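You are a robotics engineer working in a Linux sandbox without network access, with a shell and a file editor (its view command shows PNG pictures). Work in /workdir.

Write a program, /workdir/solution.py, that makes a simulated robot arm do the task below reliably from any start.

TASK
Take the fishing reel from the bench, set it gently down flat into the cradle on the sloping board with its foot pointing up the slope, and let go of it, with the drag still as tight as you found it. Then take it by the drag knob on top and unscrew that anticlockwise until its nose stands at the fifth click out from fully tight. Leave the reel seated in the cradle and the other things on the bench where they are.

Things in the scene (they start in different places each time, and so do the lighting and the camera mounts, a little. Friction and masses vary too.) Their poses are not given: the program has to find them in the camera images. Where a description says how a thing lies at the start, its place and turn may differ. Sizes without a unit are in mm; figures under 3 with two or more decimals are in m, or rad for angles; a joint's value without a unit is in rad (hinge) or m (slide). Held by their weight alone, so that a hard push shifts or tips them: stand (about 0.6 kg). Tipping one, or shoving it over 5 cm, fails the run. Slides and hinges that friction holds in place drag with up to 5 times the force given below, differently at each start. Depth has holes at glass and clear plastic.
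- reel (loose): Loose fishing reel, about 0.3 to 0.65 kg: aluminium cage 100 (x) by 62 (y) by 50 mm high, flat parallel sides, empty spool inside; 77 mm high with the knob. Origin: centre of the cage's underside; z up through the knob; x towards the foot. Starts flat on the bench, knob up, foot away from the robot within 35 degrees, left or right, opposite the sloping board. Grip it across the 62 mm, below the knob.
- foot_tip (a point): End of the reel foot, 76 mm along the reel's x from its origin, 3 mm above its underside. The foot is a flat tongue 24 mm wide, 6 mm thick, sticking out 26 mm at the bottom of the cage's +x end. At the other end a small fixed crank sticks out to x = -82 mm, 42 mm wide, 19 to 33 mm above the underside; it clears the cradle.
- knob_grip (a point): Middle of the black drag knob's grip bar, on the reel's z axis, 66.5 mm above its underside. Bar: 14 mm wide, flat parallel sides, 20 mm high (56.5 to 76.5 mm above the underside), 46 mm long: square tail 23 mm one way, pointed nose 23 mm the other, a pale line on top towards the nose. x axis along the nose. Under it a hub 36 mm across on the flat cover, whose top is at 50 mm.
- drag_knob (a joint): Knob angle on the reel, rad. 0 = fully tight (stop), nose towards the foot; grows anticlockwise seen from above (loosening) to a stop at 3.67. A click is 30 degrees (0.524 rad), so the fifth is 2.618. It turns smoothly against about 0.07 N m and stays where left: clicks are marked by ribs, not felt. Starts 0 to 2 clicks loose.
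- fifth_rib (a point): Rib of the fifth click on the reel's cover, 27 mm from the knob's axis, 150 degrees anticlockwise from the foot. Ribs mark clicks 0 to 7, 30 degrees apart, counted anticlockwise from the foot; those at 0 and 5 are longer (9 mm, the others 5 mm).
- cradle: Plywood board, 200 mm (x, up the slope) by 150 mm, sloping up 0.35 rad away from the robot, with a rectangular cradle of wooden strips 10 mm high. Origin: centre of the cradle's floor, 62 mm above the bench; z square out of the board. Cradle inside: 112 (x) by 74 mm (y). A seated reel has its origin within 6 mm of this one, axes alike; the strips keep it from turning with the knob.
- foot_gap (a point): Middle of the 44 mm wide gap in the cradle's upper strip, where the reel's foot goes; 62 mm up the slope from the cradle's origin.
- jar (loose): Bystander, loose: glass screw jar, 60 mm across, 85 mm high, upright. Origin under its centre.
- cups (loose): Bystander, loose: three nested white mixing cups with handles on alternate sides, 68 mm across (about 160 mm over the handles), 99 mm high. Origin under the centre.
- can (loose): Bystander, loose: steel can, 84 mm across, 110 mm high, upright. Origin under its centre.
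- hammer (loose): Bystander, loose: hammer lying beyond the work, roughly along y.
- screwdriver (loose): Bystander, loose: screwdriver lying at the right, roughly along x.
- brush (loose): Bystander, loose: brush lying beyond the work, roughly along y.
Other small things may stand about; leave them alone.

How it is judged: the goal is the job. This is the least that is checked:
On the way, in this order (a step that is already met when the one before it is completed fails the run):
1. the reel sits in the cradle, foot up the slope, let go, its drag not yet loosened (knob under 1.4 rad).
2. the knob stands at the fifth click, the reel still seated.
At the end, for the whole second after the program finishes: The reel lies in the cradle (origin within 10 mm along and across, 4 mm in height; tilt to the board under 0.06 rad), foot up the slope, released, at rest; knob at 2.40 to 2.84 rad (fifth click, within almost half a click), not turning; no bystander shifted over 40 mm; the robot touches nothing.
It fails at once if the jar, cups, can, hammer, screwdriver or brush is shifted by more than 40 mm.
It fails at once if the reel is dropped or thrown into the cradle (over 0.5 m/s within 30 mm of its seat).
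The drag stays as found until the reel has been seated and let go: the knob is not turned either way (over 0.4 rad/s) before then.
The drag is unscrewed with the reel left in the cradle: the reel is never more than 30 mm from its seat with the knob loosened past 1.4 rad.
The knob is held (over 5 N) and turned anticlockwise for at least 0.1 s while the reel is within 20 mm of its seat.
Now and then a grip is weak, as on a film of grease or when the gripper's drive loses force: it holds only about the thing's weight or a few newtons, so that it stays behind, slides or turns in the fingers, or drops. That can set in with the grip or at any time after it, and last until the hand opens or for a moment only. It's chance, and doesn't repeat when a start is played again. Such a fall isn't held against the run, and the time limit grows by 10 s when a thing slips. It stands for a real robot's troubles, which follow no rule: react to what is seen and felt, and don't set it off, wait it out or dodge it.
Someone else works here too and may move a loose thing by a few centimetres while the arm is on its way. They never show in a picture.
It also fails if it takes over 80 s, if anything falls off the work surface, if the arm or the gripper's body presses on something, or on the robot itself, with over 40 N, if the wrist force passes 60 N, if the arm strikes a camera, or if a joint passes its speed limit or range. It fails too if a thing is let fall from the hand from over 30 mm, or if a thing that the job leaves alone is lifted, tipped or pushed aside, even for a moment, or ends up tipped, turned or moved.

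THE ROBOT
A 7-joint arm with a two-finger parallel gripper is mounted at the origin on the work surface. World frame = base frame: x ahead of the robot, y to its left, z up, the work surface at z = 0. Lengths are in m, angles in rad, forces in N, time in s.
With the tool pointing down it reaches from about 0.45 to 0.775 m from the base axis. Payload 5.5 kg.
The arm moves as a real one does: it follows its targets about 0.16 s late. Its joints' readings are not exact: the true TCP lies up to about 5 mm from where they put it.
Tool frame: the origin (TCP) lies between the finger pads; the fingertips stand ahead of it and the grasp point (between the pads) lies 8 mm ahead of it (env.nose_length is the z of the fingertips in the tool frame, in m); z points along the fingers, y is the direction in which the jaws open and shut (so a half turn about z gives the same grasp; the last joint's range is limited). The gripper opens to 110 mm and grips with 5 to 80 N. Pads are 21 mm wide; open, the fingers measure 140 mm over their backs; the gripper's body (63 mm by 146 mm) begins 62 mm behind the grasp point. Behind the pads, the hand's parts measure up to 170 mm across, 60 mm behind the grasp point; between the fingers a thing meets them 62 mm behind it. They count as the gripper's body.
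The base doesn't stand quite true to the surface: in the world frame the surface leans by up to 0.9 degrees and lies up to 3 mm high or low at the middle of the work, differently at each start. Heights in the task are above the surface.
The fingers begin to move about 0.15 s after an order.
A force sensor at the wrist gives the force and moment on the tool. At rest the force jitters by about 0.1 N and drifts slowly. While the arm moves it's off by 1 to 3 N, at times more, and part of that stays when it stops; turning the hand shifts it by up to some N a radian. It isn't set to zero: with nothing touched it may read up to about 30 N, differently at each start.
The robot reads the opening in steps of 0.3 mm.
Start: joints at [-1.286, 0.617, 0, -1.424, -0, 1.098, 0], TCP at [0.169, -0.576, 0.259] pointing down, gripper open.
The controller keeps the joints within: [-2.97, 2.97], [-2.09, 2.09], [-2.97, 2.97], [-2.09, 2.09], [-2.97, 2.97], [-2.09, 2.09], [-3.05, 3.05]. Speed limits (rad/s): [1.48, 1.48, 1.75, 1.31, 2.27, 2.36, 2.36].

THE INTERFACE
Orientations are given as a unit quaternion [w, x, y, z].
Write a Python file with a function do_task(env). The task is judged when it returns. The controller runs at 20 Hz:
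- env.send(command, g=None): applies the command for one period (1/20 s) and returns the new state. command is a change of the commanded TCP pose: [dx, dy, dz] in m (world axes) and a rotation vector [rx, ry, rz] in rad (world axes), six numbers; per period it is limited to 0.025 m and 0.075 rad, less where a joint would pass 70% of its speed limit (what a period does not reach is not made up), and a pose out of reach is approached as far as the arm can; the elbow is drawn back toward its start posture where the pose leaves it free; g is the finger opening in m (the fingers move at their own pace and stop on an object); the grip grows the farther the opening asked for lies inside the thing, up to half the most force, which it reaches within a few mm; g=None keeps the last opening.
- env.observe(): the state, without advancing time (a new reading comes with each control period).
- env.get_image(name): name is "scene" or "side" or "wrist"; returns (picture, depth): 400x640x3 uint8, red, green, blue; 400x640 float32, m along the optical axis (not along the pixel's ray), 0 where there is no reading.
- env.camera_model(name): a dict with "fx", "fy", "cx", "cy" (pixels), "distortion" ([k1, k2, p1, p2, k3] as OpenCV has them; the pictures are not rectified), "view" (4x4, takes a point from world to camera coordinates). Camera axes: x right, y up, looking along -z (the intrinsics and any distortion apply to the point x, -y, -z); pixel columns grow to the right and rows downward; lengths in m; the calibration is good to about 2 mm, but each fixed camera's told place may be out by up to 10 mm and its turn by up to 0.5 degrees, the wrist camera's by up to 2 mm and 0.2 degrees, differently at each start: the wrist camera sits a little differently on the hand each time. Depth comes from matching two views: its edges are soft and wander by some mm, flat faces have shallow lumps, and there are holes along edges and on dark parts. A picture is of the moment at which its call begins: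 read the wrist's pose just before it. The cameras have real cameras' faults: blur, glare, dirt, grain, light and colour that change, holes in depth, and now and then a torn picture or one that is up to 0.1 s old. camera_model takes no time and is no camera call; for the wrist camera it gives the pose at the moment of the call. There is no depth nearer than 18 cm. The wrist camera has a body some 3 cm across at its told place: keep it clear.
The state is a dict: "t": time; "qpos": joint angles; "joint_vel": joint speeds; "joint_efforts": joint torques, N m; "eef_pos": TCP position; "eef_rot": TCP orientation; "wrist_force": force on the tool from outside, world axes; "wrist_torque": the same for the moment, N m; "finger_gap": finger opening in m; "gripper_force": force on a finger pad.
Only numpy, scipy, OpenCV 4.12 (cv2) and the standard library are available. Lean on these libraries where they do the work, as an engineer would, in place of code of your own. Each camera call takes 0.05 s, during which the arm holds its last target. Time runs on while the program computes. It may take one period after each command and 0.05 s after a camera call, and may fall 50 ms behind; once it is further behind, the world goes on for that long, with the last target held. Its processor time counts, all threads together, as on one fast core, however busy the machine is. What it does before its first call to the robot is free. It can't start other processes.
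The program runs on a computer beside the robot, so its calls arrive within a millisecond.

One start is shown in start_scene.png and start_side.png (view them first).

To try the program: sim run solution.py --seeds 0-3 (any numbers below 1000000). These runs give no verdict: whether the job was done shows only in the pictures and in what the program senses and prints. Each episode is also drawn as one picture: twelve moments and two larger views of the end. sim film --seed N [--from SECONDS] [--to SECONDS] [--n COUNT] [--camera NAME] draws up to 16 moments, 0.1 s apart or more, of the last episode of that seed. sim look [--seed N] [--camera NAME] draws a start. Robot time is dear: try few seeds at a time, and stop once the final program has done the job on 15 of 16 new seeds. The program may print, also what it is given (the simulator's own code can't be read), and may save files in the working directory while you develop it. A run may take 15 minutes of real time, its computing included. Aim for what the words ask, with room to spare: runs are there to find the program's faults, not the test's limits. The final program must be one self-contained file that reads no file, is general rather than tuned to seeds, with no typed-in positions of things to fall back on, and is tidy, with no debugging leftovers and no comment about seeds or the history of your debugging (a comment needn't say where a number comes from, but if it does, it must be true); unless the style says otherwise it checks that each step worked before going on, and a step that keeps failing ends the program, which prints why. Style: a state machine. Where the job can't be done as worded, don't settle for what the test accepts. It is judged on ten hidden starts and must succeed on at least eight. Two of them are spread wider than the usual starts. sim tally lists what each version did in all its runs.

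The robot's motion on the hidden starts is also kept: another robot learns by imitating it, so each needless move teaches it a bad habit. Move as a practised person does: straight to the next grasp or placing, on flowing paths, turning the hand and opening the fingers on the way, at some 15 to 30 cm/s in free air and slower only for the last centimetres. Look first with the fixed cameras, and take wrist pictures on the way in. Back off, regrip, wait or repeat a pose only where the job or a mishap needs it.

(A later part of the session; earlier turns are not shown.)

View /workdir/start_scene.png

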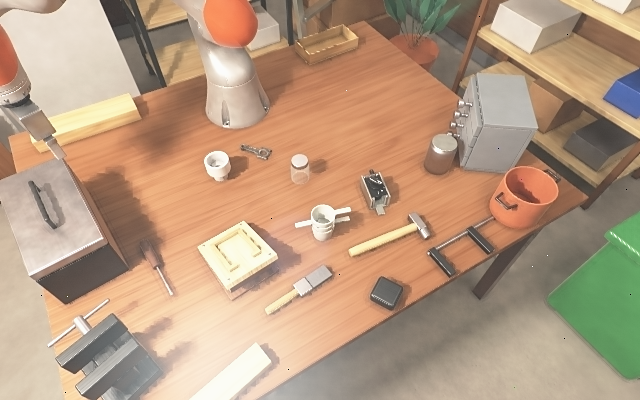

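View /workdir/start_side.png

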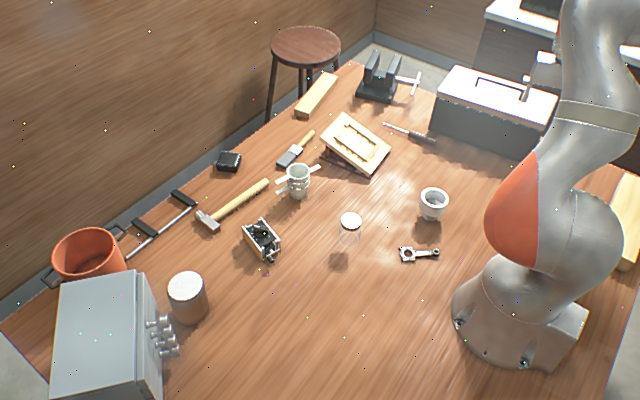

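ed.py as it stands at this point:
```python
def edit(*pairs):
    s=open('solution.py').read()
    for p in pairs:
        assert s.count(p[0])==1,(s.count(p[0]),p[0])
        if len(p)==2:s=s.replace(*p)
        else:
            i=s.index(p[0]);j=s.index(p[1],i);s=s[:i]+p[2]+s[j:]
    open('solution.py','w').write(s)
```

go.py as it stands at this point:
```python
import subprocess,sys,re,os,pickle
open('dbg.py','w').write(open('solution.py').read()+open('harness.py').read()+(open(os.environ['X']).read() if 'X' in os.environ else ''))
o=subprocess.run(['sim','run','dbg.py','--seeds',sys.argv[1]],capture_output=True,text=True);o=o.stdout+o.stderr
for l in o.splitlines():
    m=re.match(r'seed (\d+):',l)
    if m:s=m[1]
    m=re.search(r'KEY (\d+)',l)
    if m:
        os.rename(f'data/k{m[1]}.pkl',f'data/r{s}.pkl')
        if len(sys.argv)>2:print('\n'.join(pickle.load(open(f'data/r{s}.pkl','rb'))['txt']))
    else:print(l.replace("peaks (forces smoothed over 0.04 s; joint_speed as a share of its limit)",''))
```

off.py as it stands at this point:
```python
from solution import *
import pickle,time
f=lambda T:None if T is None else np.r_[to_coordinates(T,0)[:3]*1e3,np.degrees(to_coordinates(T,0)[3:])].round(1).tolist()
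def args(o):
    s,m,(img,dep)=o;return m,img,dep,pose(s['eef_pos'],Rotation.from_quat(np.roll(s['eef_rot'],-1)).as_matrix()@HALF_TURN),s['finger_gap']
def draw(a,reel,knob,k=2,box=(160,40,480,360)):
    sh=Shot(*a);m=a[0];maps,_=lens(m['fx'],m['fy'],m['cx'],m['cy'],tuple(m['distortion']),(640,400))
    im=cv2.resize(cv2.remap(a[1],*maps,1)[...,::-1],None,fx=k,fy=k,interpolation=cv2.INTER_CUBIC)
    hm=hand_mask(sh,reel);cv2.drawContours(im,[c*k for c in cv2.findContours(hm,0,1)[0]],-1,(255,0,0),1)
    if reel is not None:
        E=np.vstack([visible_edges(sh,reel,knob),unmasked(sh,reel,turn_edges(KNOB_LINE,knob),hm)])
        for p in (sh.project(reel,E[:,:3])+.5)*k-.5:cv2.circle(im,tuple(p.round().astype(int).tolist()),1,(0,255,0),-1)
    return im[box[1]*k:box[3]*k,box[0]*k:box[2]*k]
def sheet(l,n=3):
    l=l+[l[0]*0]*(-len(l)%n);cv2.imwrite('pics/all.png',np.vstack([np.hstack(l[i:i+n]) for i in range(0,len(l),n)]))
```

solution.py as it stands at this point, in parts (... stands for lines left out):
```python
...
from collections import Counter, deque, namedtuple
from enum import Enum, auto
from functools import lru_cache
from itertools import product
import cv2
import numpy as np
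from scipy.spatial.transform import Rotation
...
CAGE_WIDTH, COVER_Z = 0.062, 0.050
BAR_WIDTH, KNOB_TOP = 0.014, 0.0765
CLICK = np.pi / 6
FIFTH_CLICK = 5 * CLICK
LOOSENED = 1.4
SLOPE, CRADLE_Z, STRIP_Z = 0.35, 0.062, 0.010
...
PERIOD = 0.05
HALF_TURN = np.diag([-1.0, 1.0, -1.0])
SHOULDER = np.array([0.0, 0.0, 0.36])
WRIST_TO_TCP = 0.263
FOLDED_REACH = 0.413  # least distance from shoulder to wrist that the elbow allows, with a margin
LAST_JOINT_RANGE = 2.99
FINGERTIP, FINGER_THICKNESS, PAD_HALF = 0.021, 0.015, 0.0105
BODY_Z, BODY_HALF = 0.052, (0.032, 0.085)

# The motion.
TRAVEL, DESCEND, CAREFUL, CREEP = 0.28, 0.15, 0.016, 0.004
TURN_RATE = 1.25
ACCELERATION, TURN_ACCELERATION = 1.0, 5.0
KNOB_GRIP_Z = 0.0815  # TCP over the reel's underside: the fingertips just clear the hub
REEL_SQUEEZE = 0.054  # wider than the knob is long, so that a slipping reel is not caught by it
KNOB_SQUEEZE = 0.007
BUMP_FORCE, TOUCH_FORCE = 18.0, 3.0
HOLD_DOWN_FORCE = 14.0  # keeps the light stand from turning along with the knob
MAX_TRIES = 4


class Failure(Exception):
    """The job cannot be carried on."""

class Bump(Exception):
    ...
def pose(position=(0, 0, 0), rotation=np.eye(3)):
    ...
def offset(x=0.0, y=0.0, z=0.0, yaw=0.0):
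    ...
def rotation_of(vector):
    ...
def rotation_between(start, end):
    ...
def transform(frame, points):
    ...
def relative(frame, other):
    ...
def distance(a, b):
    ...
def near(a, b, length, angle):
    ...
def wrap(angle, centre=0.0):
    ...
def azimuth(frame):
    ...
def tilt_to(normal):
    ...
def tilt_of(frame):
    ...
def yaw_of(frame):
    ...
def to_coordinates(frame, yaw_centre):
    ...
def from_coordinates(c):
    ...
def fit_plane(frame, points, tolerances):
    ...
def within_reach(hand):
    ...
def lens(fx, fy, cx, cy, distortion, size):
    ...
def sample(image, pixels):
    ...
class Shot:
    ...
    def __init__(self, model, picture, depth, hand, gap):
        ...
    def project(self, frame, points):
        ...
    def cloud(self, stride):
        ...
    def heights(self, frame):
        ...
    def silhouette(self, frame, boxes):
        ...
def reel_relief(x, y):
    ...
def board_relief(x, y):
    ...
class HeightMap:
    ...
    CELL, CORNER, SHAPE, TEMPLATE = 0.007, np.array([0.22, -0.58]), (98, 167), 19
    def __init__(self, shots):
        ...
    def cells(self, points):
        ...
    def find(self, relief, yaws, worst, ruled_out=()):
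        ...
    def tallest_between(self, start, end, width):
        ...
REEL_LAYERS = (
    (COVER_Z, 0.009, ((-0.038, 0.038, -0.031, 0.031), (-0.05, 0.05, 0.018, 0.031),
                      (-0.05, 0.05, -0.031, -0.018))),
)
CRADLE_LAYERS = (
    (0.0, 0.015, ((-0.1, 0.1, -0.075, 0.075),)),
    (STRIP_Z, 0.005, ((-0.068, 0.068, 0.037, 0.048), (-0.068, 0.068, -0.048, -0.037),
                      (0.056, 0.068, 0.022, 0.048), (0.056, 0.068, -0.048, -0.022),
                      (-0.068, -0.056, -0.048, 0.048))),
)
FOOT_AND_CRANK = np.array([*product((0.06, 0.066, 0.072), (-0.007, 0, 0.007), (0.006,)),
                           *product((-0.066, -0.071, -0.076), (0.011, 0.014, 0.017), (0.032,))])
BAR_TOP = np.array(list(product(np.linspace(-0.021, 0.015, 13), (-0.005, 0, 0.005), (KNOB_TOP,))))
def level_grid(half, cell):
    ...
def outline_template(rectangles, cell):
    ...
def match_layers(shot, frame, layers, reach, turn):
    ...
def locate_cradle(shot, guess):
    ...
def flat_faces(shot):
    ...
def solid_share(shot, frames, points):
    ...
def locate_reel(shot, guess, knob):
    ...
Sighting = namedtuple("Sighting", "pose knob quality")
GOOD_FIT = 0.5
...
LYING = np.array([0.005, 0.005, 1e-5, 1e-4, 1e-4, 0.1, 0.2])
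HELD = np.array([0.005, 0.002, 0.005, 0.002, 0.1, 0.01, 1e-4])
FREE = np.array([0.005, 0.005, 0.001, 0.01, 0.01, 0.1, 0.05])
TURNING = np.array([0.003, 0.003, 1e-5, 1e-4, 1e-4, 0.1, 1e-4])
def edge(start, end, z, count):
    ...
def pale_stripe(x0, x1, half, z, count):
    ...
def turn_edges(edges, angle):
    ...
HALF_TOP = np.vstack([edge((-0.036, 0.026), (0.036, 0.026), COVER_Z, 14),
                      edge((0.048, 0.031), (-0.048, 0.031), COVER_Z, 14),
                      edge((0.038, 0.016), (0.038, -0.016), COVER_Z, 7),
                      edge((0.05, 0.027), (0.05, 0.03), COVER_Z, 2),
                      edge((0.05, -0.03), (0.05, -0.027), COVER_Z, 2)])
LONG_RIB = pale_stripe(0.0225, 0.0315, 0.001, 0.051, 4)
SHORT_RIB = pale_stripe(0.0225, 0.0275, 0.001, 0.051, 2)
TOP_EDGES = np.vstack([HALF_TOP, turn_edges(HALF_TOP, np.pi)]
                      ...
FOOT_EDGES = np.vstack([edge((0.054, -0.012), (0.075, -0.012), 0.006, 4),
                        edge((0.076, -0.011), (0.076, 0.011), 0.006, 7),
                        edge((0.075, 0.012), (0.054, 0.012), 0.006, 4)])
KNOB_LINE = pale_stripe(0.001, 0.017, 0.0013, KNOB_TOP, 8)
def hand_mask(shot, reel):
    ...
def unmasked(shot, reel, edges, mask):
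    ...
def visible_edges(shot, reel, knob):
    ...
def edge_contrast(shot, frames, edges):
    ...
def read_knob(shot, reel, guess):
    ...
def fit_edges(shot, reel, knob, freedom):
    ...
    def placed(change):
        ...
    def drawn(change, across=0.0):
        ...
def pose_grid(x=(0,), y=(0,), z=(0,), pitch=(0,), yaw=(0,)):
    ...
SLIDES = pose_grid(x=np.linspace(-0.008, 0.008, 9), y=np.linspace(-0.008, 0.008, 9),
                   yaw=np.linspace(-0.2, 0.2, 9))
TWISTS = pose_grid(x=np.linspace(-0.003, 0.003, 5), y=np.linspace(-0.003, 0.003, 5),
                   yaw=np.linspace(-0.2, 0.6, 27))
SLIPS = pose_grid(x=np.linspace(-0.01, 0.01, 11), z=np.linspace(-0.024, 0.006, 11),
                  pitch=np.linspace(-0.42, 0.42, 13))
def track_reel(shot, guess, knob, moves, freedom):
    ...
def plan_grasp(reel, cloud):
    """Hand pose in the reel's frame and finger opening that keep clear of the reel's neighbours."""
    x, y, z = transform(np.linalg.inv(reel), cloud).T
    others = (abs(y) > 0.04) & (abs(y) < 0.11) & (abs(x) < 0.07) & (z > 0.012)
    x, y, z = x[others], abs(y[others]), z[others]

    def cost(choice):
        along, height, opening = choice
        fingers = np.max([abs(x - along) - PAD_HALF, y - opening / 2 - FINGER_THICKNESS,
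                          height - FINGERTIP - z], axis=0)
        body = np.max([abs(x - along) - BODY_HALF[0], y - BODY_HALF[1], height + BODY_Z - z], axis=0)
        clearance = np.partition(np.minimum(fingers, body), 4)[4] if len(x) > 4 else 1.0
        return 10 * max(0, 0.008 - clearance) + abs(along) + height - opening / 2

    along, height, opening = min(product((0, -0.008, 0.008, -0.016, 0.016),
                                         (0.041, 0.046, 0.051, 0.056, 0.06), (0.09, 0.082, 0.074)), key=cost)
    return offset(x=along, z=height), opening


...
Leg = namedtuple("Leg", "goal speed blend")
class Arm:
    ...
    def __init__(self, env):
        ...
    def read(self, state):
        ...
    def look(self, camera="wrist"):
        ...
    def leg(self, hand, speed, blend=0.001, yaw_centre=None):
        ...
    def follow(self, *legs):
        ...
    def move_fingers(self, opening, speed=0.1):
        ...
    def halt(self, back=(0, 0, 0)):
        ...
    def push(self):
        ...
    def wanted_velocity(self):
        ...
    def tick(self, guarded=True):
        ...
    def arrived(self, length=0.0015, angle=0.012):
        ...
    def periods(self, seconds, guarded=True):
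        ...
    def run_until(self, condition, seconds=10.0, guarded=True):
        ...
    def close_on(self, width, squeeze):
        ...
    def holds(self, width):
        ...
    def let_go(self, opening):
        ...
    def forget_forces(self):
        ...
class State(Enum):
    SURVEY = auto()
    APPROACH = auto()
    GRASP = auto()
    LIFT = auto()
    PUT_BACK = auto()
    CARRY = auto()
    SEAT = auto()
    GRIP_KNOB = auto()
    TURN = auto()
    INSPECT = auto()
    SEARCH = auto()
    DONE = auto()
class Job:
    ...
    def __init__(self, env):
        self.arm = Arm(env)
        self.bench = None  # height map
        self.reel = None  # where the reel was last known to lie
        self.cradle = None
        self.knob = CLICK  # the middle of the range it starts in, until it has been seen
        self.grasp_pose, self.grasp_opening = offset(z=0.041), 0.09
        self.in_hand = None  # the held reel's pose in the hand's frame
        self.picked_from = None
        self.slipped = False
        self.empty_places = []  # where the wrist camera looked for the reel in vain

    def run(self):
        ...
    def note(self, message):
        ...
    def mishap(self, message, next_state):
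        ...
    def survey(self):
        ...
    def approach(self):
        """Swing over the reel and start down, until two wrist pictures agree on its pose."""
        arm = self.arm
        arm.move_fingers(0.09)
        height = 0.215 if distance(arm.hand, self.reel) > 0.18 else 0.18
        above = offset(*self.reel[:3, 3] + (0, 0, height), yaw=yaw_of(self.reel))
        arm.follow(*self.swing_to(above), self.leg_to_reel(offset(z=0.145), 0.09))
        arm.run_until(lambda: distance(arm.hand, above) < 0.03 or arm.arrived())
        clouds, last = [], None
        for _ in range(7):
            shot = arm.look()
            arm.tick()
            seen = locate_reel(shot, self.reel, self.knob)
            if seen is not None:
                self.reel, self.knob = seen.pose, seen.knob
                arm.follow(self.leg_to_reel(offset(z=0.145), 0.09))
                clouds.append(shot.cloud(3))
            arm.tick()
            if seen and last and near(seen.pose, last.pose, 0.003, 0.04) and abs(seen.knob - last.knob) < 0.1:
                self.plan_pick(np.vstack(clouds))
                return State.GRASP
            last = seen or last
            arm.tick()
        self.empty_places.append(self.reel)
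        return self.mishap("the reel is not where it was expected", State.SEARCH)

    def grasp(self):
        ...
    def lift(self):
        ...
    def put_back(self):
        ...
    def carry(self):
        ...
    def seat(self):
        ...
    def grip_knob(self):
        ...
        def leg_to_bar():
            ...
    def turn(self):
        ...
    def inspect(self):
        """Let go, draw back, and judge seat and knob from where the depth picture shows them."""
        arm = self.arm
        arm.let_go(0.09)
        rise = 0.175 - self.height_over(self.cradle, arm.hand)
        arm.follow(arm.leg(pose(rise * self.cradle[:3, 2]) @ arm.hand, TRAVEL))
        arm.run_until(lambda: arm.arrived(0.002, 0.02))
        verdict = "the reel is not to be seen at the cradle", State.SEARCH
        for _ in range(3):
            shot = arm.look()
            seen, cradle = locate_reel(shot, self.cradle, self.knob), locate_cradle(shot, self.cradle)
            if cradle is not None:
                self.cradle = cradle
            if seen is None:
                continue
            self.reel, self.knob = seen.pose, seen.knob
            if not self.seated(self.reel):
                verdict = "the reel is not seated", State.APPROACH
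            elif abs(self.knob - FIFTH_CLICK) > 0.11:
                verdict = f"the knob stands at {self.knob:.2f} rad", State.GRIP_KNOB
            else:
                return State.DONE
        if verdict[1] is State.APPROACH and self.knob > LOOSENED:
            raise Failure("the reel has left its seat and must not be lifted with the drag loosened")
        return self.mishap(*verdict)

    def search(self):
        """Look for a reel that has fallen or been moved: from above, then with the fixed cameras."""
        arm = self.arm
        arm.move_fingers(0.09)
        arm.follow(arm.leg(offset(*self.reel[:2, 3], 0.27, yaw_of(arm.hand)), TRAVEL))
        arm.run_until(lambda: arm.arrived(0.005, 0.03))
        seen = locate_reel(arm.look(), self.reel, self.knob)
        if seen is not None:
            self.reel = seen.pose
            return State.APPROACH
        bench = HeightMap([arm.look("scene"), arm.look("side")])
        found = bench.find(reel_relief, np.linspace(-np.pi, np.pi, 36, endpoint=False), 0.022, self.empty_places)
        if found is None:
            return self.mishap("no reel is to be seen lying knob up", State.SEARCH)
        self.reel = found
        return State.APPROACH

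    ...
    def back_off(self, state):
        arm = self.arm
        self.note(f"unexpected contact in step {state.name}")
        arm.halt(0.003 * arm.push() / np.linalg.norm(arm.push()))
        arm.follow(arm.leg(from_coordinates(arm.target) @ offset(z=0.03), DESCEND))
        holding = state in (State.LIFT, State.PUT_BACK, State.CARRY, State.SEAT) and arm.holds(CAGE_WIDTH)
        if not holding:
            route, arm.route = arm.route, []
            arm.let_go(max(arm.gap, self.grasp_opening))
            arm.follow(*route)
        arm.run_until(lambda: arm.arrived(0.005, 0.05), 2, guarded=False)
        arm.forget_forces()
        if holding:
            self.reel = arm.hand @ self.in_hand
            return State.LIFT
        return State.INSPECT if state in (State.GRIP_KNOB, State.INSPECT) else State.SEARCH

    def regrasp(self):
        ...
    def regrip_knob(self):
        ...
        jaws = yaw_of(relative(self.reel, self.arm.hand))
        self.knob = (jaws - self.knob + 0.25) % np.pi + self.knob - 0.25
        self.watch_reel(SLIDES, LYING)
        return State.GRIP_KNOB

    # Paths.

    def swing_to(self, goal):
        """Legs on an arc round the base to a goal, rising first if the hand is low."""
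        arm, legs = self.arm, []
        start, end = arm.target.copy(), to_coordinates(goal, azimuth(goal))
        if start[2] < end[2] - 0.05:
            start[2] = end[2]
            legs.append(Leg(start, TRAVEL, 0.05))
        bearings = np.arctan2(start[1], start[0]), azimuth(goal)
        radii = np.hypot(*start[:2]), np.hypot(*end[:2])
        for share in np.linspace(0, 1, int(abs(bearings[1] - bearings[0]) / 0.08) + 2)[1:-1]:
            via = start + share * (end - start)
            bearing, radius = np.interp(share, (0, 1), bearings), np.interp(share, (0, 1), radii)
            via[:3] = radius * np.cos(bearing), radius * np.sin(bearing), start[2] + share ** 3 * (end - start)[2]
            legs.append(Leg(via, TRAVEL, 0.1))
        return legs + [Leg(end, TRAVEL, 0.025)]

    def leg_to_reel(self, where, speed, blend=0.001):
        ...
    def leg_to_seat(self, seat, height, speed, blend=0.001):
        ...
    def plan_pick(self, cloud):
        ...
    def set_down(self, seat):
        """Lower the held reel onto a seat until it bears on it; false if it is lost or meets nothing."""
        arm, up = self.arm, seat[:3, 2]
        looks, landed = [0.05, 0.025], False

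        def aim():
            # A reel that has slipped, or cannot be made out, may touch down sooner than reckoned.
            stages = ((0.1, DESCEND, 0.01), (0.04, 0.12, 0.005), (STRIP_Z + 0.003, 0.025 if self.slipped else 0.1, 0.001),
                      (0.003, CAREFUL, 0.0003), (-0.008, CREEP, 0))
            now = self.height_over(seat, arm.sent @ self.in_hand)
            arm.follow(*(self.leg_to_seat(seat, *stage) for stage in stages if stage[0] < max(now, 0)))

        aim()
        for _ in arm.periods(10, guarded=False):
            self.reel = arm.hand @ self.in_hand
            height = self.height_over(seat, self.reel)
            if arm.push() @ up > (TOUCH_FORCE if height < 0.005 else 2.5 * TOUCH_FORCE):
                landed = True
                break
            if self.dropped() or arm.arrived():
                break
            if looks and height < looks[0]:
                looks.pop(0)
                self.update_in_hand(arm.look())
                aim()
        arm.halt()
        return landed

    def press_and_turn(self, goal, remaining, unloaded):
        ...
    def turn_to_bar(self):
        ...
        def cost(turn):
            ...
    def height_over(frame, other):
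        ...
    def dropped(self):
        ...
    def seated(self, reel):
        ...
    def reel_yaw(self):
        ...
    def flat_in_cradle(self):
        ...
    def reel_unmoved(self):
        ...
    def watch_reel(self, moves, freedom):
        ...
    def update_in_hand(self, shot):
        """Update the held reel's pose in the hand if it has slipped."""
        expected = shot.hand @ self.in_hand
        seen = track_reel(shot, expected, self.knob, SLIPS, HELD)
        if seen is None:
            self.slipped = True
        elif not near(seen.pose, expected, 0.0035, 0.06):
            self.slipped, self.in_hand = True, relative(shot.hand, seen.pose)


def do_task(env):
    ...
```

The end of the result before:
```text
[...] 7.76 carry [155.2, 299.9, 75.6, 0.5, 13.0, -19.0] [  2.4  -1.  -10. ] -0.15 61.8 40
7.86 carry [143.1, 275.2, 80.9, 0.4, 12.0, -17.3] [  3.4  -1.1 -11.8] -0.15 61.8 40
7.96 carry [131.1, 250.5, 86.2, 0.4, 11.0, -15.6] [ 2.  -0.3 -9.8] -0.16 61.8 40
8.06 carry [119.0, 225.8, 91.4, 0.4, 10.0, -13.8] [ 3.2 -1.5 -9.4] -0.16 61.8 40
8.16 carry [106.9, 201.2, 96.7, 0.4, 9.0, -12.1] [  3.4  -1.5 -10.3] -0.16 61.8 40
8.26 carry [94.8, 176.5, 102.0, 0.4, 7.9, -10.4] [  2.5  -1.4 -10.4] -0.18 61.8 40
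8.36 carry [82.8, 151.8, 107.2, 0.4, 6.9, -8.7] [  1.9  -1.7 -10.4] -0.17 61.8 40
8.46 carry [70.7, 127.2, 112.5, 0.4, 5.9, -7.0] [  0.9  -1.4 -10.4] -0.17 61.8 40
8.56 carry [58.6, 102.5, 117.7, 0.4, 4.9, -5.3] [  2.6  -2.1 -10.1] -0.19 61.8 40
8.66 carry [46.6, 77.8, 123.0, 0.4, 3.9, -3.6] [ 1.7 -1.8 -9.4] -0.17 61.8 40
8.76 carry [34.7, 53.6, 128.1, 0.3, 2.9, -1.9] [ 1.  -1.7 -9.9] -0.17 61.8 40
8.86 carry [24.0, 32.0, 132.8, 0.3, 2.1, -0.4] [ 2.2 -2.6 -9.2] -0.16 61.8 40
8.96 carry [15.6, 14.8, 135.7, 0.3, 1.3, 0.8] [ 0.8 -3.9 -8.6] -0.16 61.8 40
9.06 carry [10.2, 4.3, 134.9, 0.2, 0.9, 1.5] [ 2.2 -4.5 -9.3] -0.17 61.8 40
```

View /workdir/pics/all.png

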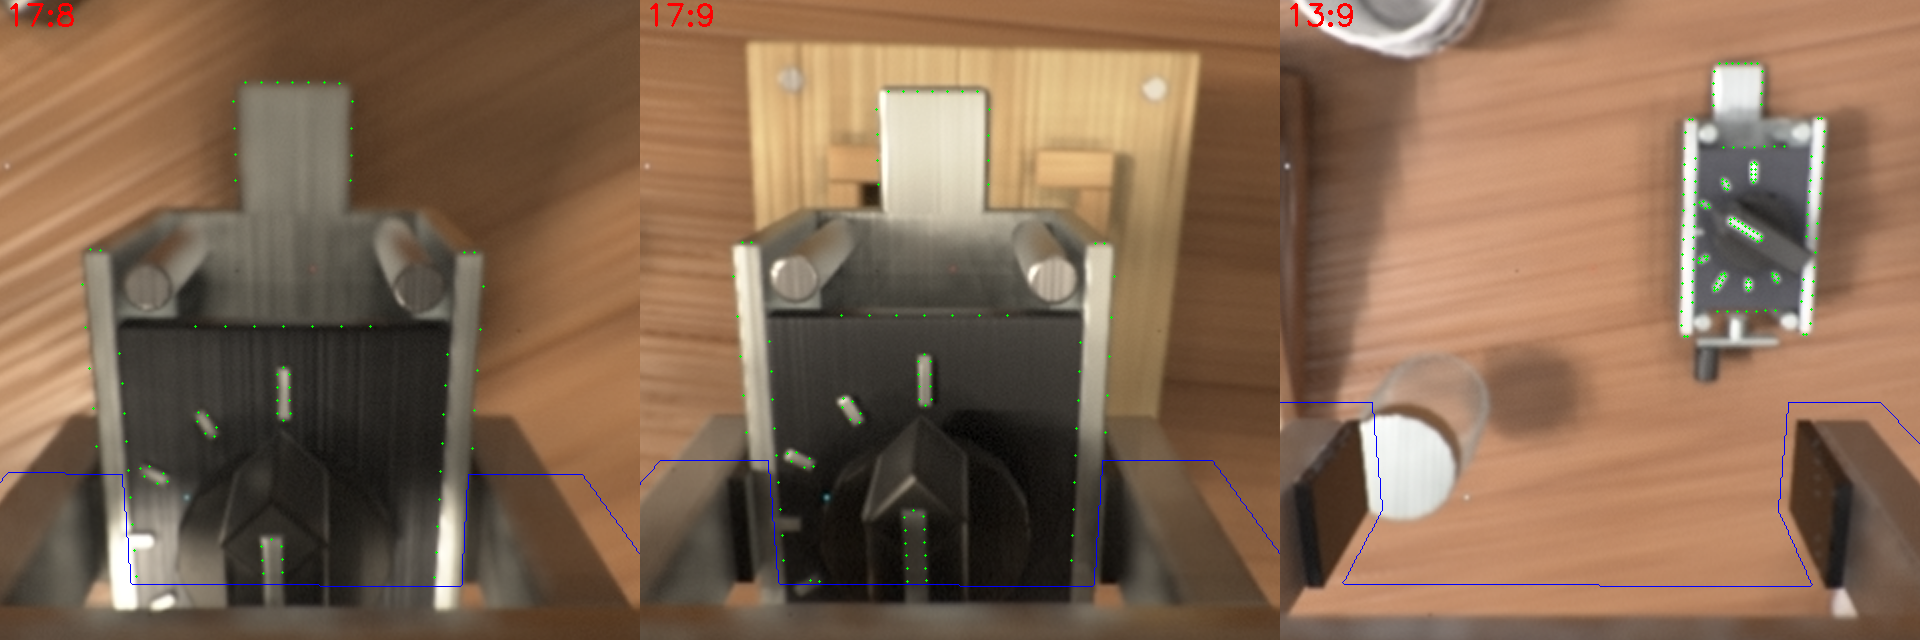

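```bash
cd /workdir; cat > e6.py <<'E'
from ed import edit
edit(
('        looks, landed = [0.05','            now = self.height_over','''        looks, landed = [0.05, 0.028, 0.015], False

        def aim():
            # A reel that has slipped, or cannot be made out, may touch down sooner than reckoned.
            stages = ((0.1, DESCEND, 0.01), (0.036, 0.12, 0.003),
                      (STRIP_Z + 0.003, CAREFUL if self.slipped else 0.07, 0.001),
                      (0.003, CAREFUL, 0.0003), (-0.008, CREEP, 0))
'''),
('''            if looks and height < looks[0]:''','''            if not (arm.holds(CAGE_WIDTH) or self.slipped):
                self.slipped = True
                arm.halt()
                aim()
            if looks and height < looks[0]:'''),
('now = self.height_over(seat, arm.sent @ self.in_hand)','now = self.height_over(seat, from_coordinates(arm.target) @ self.in_hand)'),
('        arm.follow(arm.leg(from_coordinates(arm.target) @ offset(z=0.03)','        arm.run_until(lambda: arm.arrived(0.005, 0.05), 2','''        holding = state in (State.LIFT, State.PUT_BACK, State.CARRY) and not self.dropped()
        if not holding:
            arm.let_go(max(arm.gap, self.grasp_opening))
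        arm.follow(arm.leg(from_coordinates(arm.target) @ offset(z=0.03), DESCEND))
'''),
('FIFTH_CLICK) > 0.11','FIFTH_CLICK) > 0.12'),
('''            self.slipped, self.in_hand = True, relative(shot.hand, seen.pose)
''','''            self.note("the reel has shifted in the fingers")
            self.slipped, self.in_hand = True, relative(shot.hand, seen.pose)
'''),
('''    def swing_to(self, goal):''','''    def swing_to(self, goal):'''),
('''        self.grasp_pose, self.grasp_opening = offset(z=0.041), 0.09''','''        self.grasp_pose, self.grasp_opening = None, WIDE'''),
('KNOB_SQUEEZE = 0.007\n','KNOB_SQUEEZE = 0.007\nWIDE = 0.09  # finger opening with ample room round the cage\n'),
('(0.09, 0.082, 0.074)','(WIDE, 0.082, 0.074)'),
('arm.let_go(0.09)','arm.let_go(WIDE)'),
)
s=open('solution.py').read().replace('move_fingers(0.09)','move_fingers(WIDE)');open('solution.py','w').write(s)
E
python3 e6.py; awk 'length>120' solution.py; sim run solution.py --seeds 100-107 | sed 's/peaks (.*limit)//'
cat > fin.py <<'E'
import cv2,glob,sys,numpy as np,os
l=[]
for s in range(int(sys.argv[1]),int(sys.argv[2])+1):
    im=cv2.imread(max(glob.glob(f'pics/film_*_{s}.png'),key=os.path.getmtime))[675:];im=np.hstack([im[:,80:520],im[:,650:1150]]);cv2.putText(im,str(s),(5,30),0,1,(0,0,255),2);l.append(im)
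cv2.imwrite('pics/all.png',np.vstack([np.hstack(l[i:i+2]) for i in range(0,len(l),2)]))
E
python3 fin.py 100 107
```

View /workdir/pics/all.png

```text
seed 100: ran (20.88 s, 0.08 s of it while the program computed)
  : {'wrist_N': 17.44, 'joint_speed': 0.55}
  printed:
     19.5 s  done: the reel is seated and its knob stands at 2.57 rad
seed 101: ran (16.22 s, 0.07 s of it while the program computed)
  : {'wrist_N': 29.8, 'joint_speed': 0.48}
  printed:
     14.9 s  done: the reel is seated and its knob stands at 2.64 rad
seed 102: ran (16.58 s, 0.08 s of it while the program computed)
  : {'wrist_N': 18.86, 'joint_speed': 0.64}; upsets: ['reel was moved 26 mm at 1.7 s']
  printed:
     15.2 s  done: the reel is seated and its knob stands at 2.58 rad
seed 103: ran (17.52 s, 0.07 s of it while the program computed)
  : {'wrist_N': 28.85, 'joint_speed': 0.65}; upsets: ['reel was moved 18 mm at 2.2 s']
  printed:
     16.2 s  done: the reel is seated and its knob stands at 2.60 rad
seed 104: ran (17.17 s, 0.07 s of it while the program computed)
  : {'wrist_N': 20.68, 'joint_speed': 0.45}
  printed:
     15.8 s  done: the reel is seated and its knob stands at 2.59 rad
seed 105: ran (19.55 s)
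  : {'wrist_N': 21.25, 'joint_speed': 0.48}; upsets: ['reel was moved 29 mm at 3.5 s']
  printed:
     18.2 s  done: the reel is seated and its knob stands at 2.61 rad
seed 106: ran (17.02 s, 0.12 s of it while the program computed)
  : {'wrist_N': 27.6, 'joint_speed': 0.59}
  printed:
     15.6 s  done: the reel is seated and its knob stands at 2.60 rad
seed 107: ran (14.66 s, 0.11 s of it while the program computed)
  : {'wrist_N': 2.38, 'joint_speed': 0.3}
  printed:
      5.0 s  the reel is not where it was expected
      6.0 s  no reel is to be seen lying knob up
      8.0 s  the reel is not where it was expected
     10.7 s  the reel is not where it was expected
     13.4 s  the reel is not where it was expected
     13.4 s  giving up: step SEARCH was tried 4 times without finishing the job
seed 100 drawn, picture: /workdir/pics/film_40_100.png
seed 101 drawn, picture: /workdir/pics/film_40_101.png
seed 102 drawn, picture: /workdir/pics/film_40_102.png
seed 103 drawn, picture: /workdir/pics/film_40_103.png
seed 104 drawn, picture: /workdir/pics/film_40_104.png
seed 105 drawn, picture: /workdir/pics/film_40_105.png
seed 106 drawn, picture: /workdir/pics/film_40_106.png
seed 107 drawn, picture: /workdir/pics/film_40_107.png
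8 run
```

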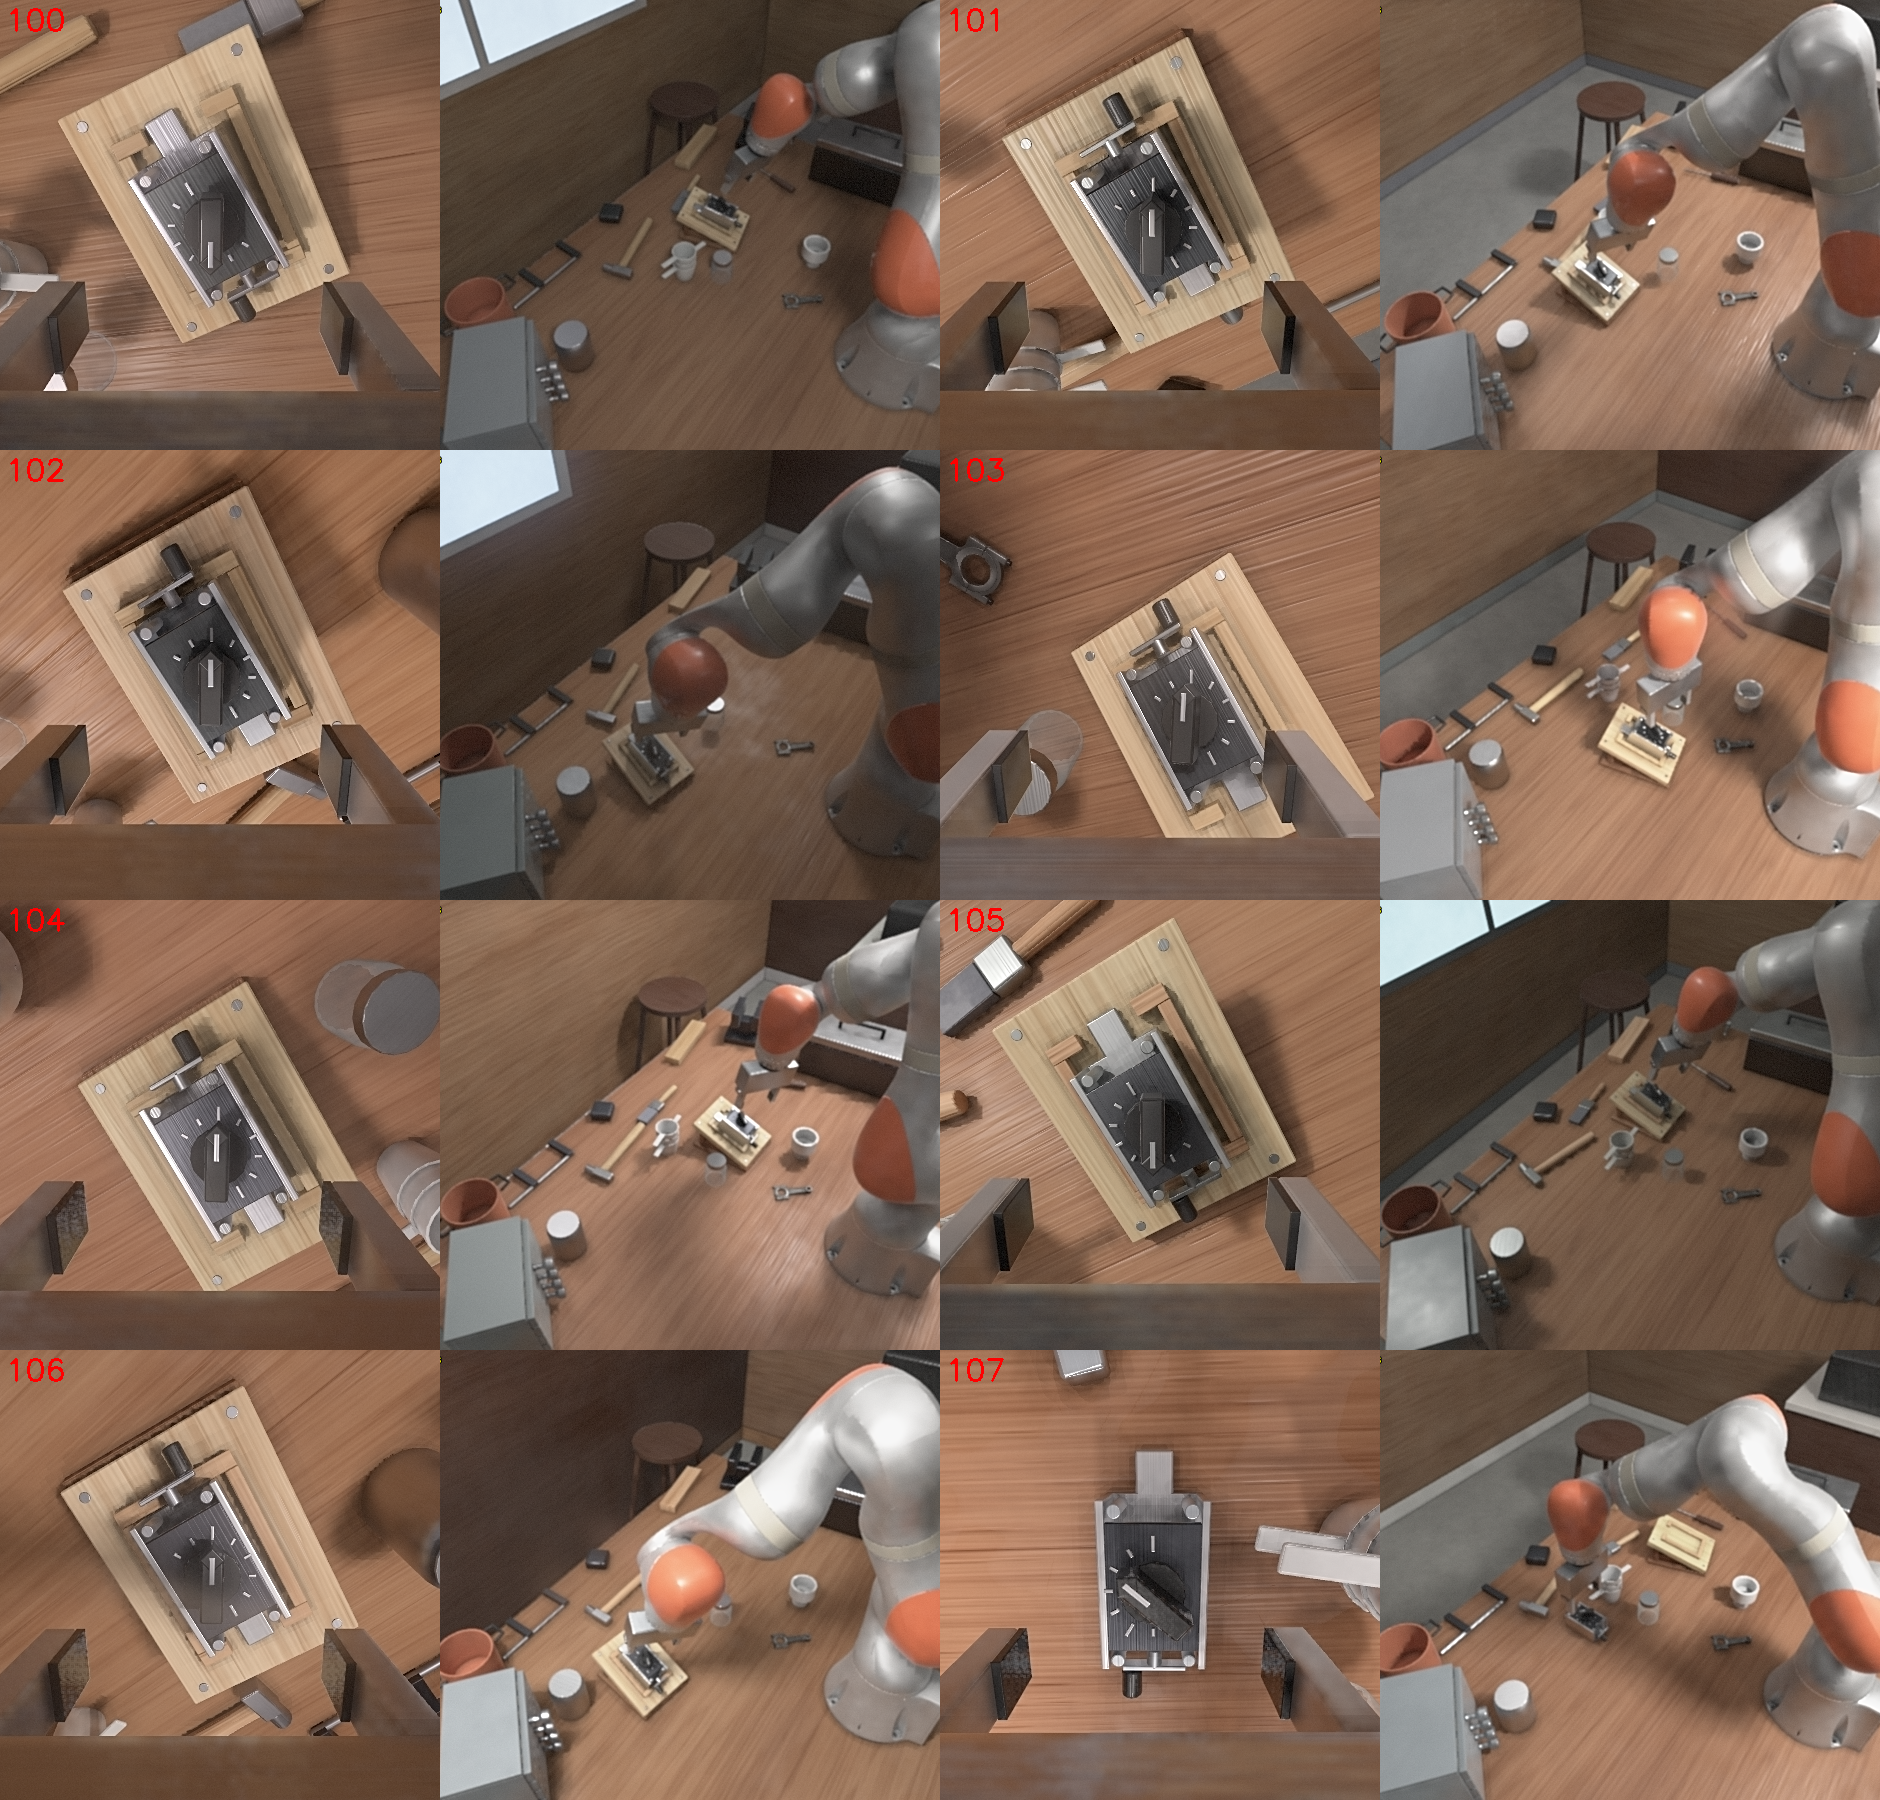

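```bash
cd /workdir; echo "MAX_TRIES=1" > x.py; X=x.py python3 go.py 107 v; python3 -c "
from off import *
L=pickle.load(open('data/r107.pkl','rb'));l=[]
for n in (2,3,5,8):
    a=L['shots'][n];sh=Shot(*a)
    for fc in flat_faces(sh):
        r,ag=match_layers(sh,fc@offset(z=-.05),REEL_LAYERS,.025,.15);print(n,f(fc),f(r),ag,[fit_edges(sh,w,read_knob(sh,w,.5),LYING)[1:] for w in (r,r@offset(yaw=np.pi))])
    c=cv2.applyColorMap(np.clip((sh.points[...,2]+.01)/.13*255,0,255).astype(np.uint8),cv2.COLORMAP_TURBO);c[~sh.valid]=0
    if n!=3:l+=[a[1][...,::-1],c]
sheet(l,2)"
```

View /workdir/pics/all.png

```text
seed 107: ran (7.46 s, 0.11 s of it while the program computed)
  : {'wrist_N': 2.38, 'joint_speed': 0.3}
  printed:
      5.1 s  the reel is not where it was expected
      6.1 s  giving up: step APPROACH was tried 1 times without finishing the job
0.00 survey q=[-1.29  0.62 -0.   -1.42 -0.    1.1   0.  ] F=[-0.7  1.5  1.9]
0.05 approach q=[-1.29  0.62  0.   -1.42 -0.    1.1   0.  ] F=[-0.7  1.5  2. ] [612.0, 148.0, 0.0, -0.0, 0.0, -8.6] [549.0, -272.0, 62.0, 5.9, -19.2, 17.2]
   3.76 #2 locate_reel None 34ms
   3.96 #3 locate_reel None 88ms
   4.16 #4 locate_reel None 19ms
   4.36 #5 locate_reel None 92ms
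   4.56 #6 locate_reel None 65ms
   4.76 #7 locate_reel None 103ms
   4.96 #8 locate_reel None 73ms
5.06 search q=[ 0.15  0.83  0.13 -1.38 -0.12  0.94  0.47] F=[0.7 5.3 2. ]
   5.96 #9 locate_reel None 28ms
seed 107 drawn, picture: /workdir/pics/film_41_107.png
1 run
2 [627.2, -13.6, 77.3, 0.1, 0.3, 98.5] [625.2, -5.2, 27.3, 0.1, 0.3, 101.4] 0.37434506 [(np.float64(1.7064034171788907), np.float64(0.1232876712328767)), (np.float64(-0.2967734173205171), np.float64(0.1610738255033557))]
3 [615.1, 40.2, 86.3, 15.7, -4.9, 91.5] [625.3, 31.5, 32.6, 15.7, -4.9, 83.7] 0.5097886 [(np.float64(-0.9171117485443426), np.float64(0.2047244094488189)), (np.float64(2.2138648186931844), np.float64(0.15384615384615385))]
3 [609.6, -5.5, 78.1, 1.2, 1.1, 63.2] [616.2, 14.7, 28.3, 1.2, 1.1, 55.3] 0.60326046 [(np.float64(-0.6180098133825298), np.float64(0.1773049645390071)), (np.float64(-0.2015101017149951), np.float64(0.15151515151515152))]
5 [626.3, 66.9, 56.1, -1.1, 4.1, 87.7] [601.1, 58.9, 8.0, -1.1, 4.1, 82.7] 0.35022378 [(np.float64(1.6048243655156949), np.float64(0.11258278145695365)), (np.float64(1.7445283231353885), np.float64(0.15172413793103448))]
5 [615.2, 40.9, 86.9, 12.8, -10.4, 90.8] [628.5, 25.7, 33.8, 12.8, -10.4, 80.1] 0.53847545 [(np.float64(-0.5538605227359811), np.float64(0.13138686131386862)), (np.float64(2.0306405771611757), np.float64(0.06779661016949153))]
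5 [627.1, -15.4, 77.3, -0.0, -0.5, 97.3] [620.6, 10.8, 27.3, -0.0, -0.5, 86.7] 0.53592736 [(np.float64(-0.7973397389695817), np.float64(0.17985611510791366)), (np.float64(-1.0159189588704989), np.float64(0.12142857142857143))]
8 [618.8, 66.2, 55.5, -0.4, 0.5, 95.7] [618.2, 35.9, 5.7, -0.4, 0.5, 103.0] 0.34916598 [(np.float64(-0.7619387122579269), np.float64(0.13768115942028986)), (np.float64(1.0020461683084056), np.float64(0.2125984251968504))]
8 [623.1, 17.1, 78.2, -0.6, 1.8, 56.8] [617.6, 14.9, 28.3, -0.6, 1.8, 58.3] 0.6768841 [(np.float64(-0.501971934672673), np.float64(0.12030075187969924)), (np.float64(0.06661719670036552), np.float64(0.10317460317460317))]
```

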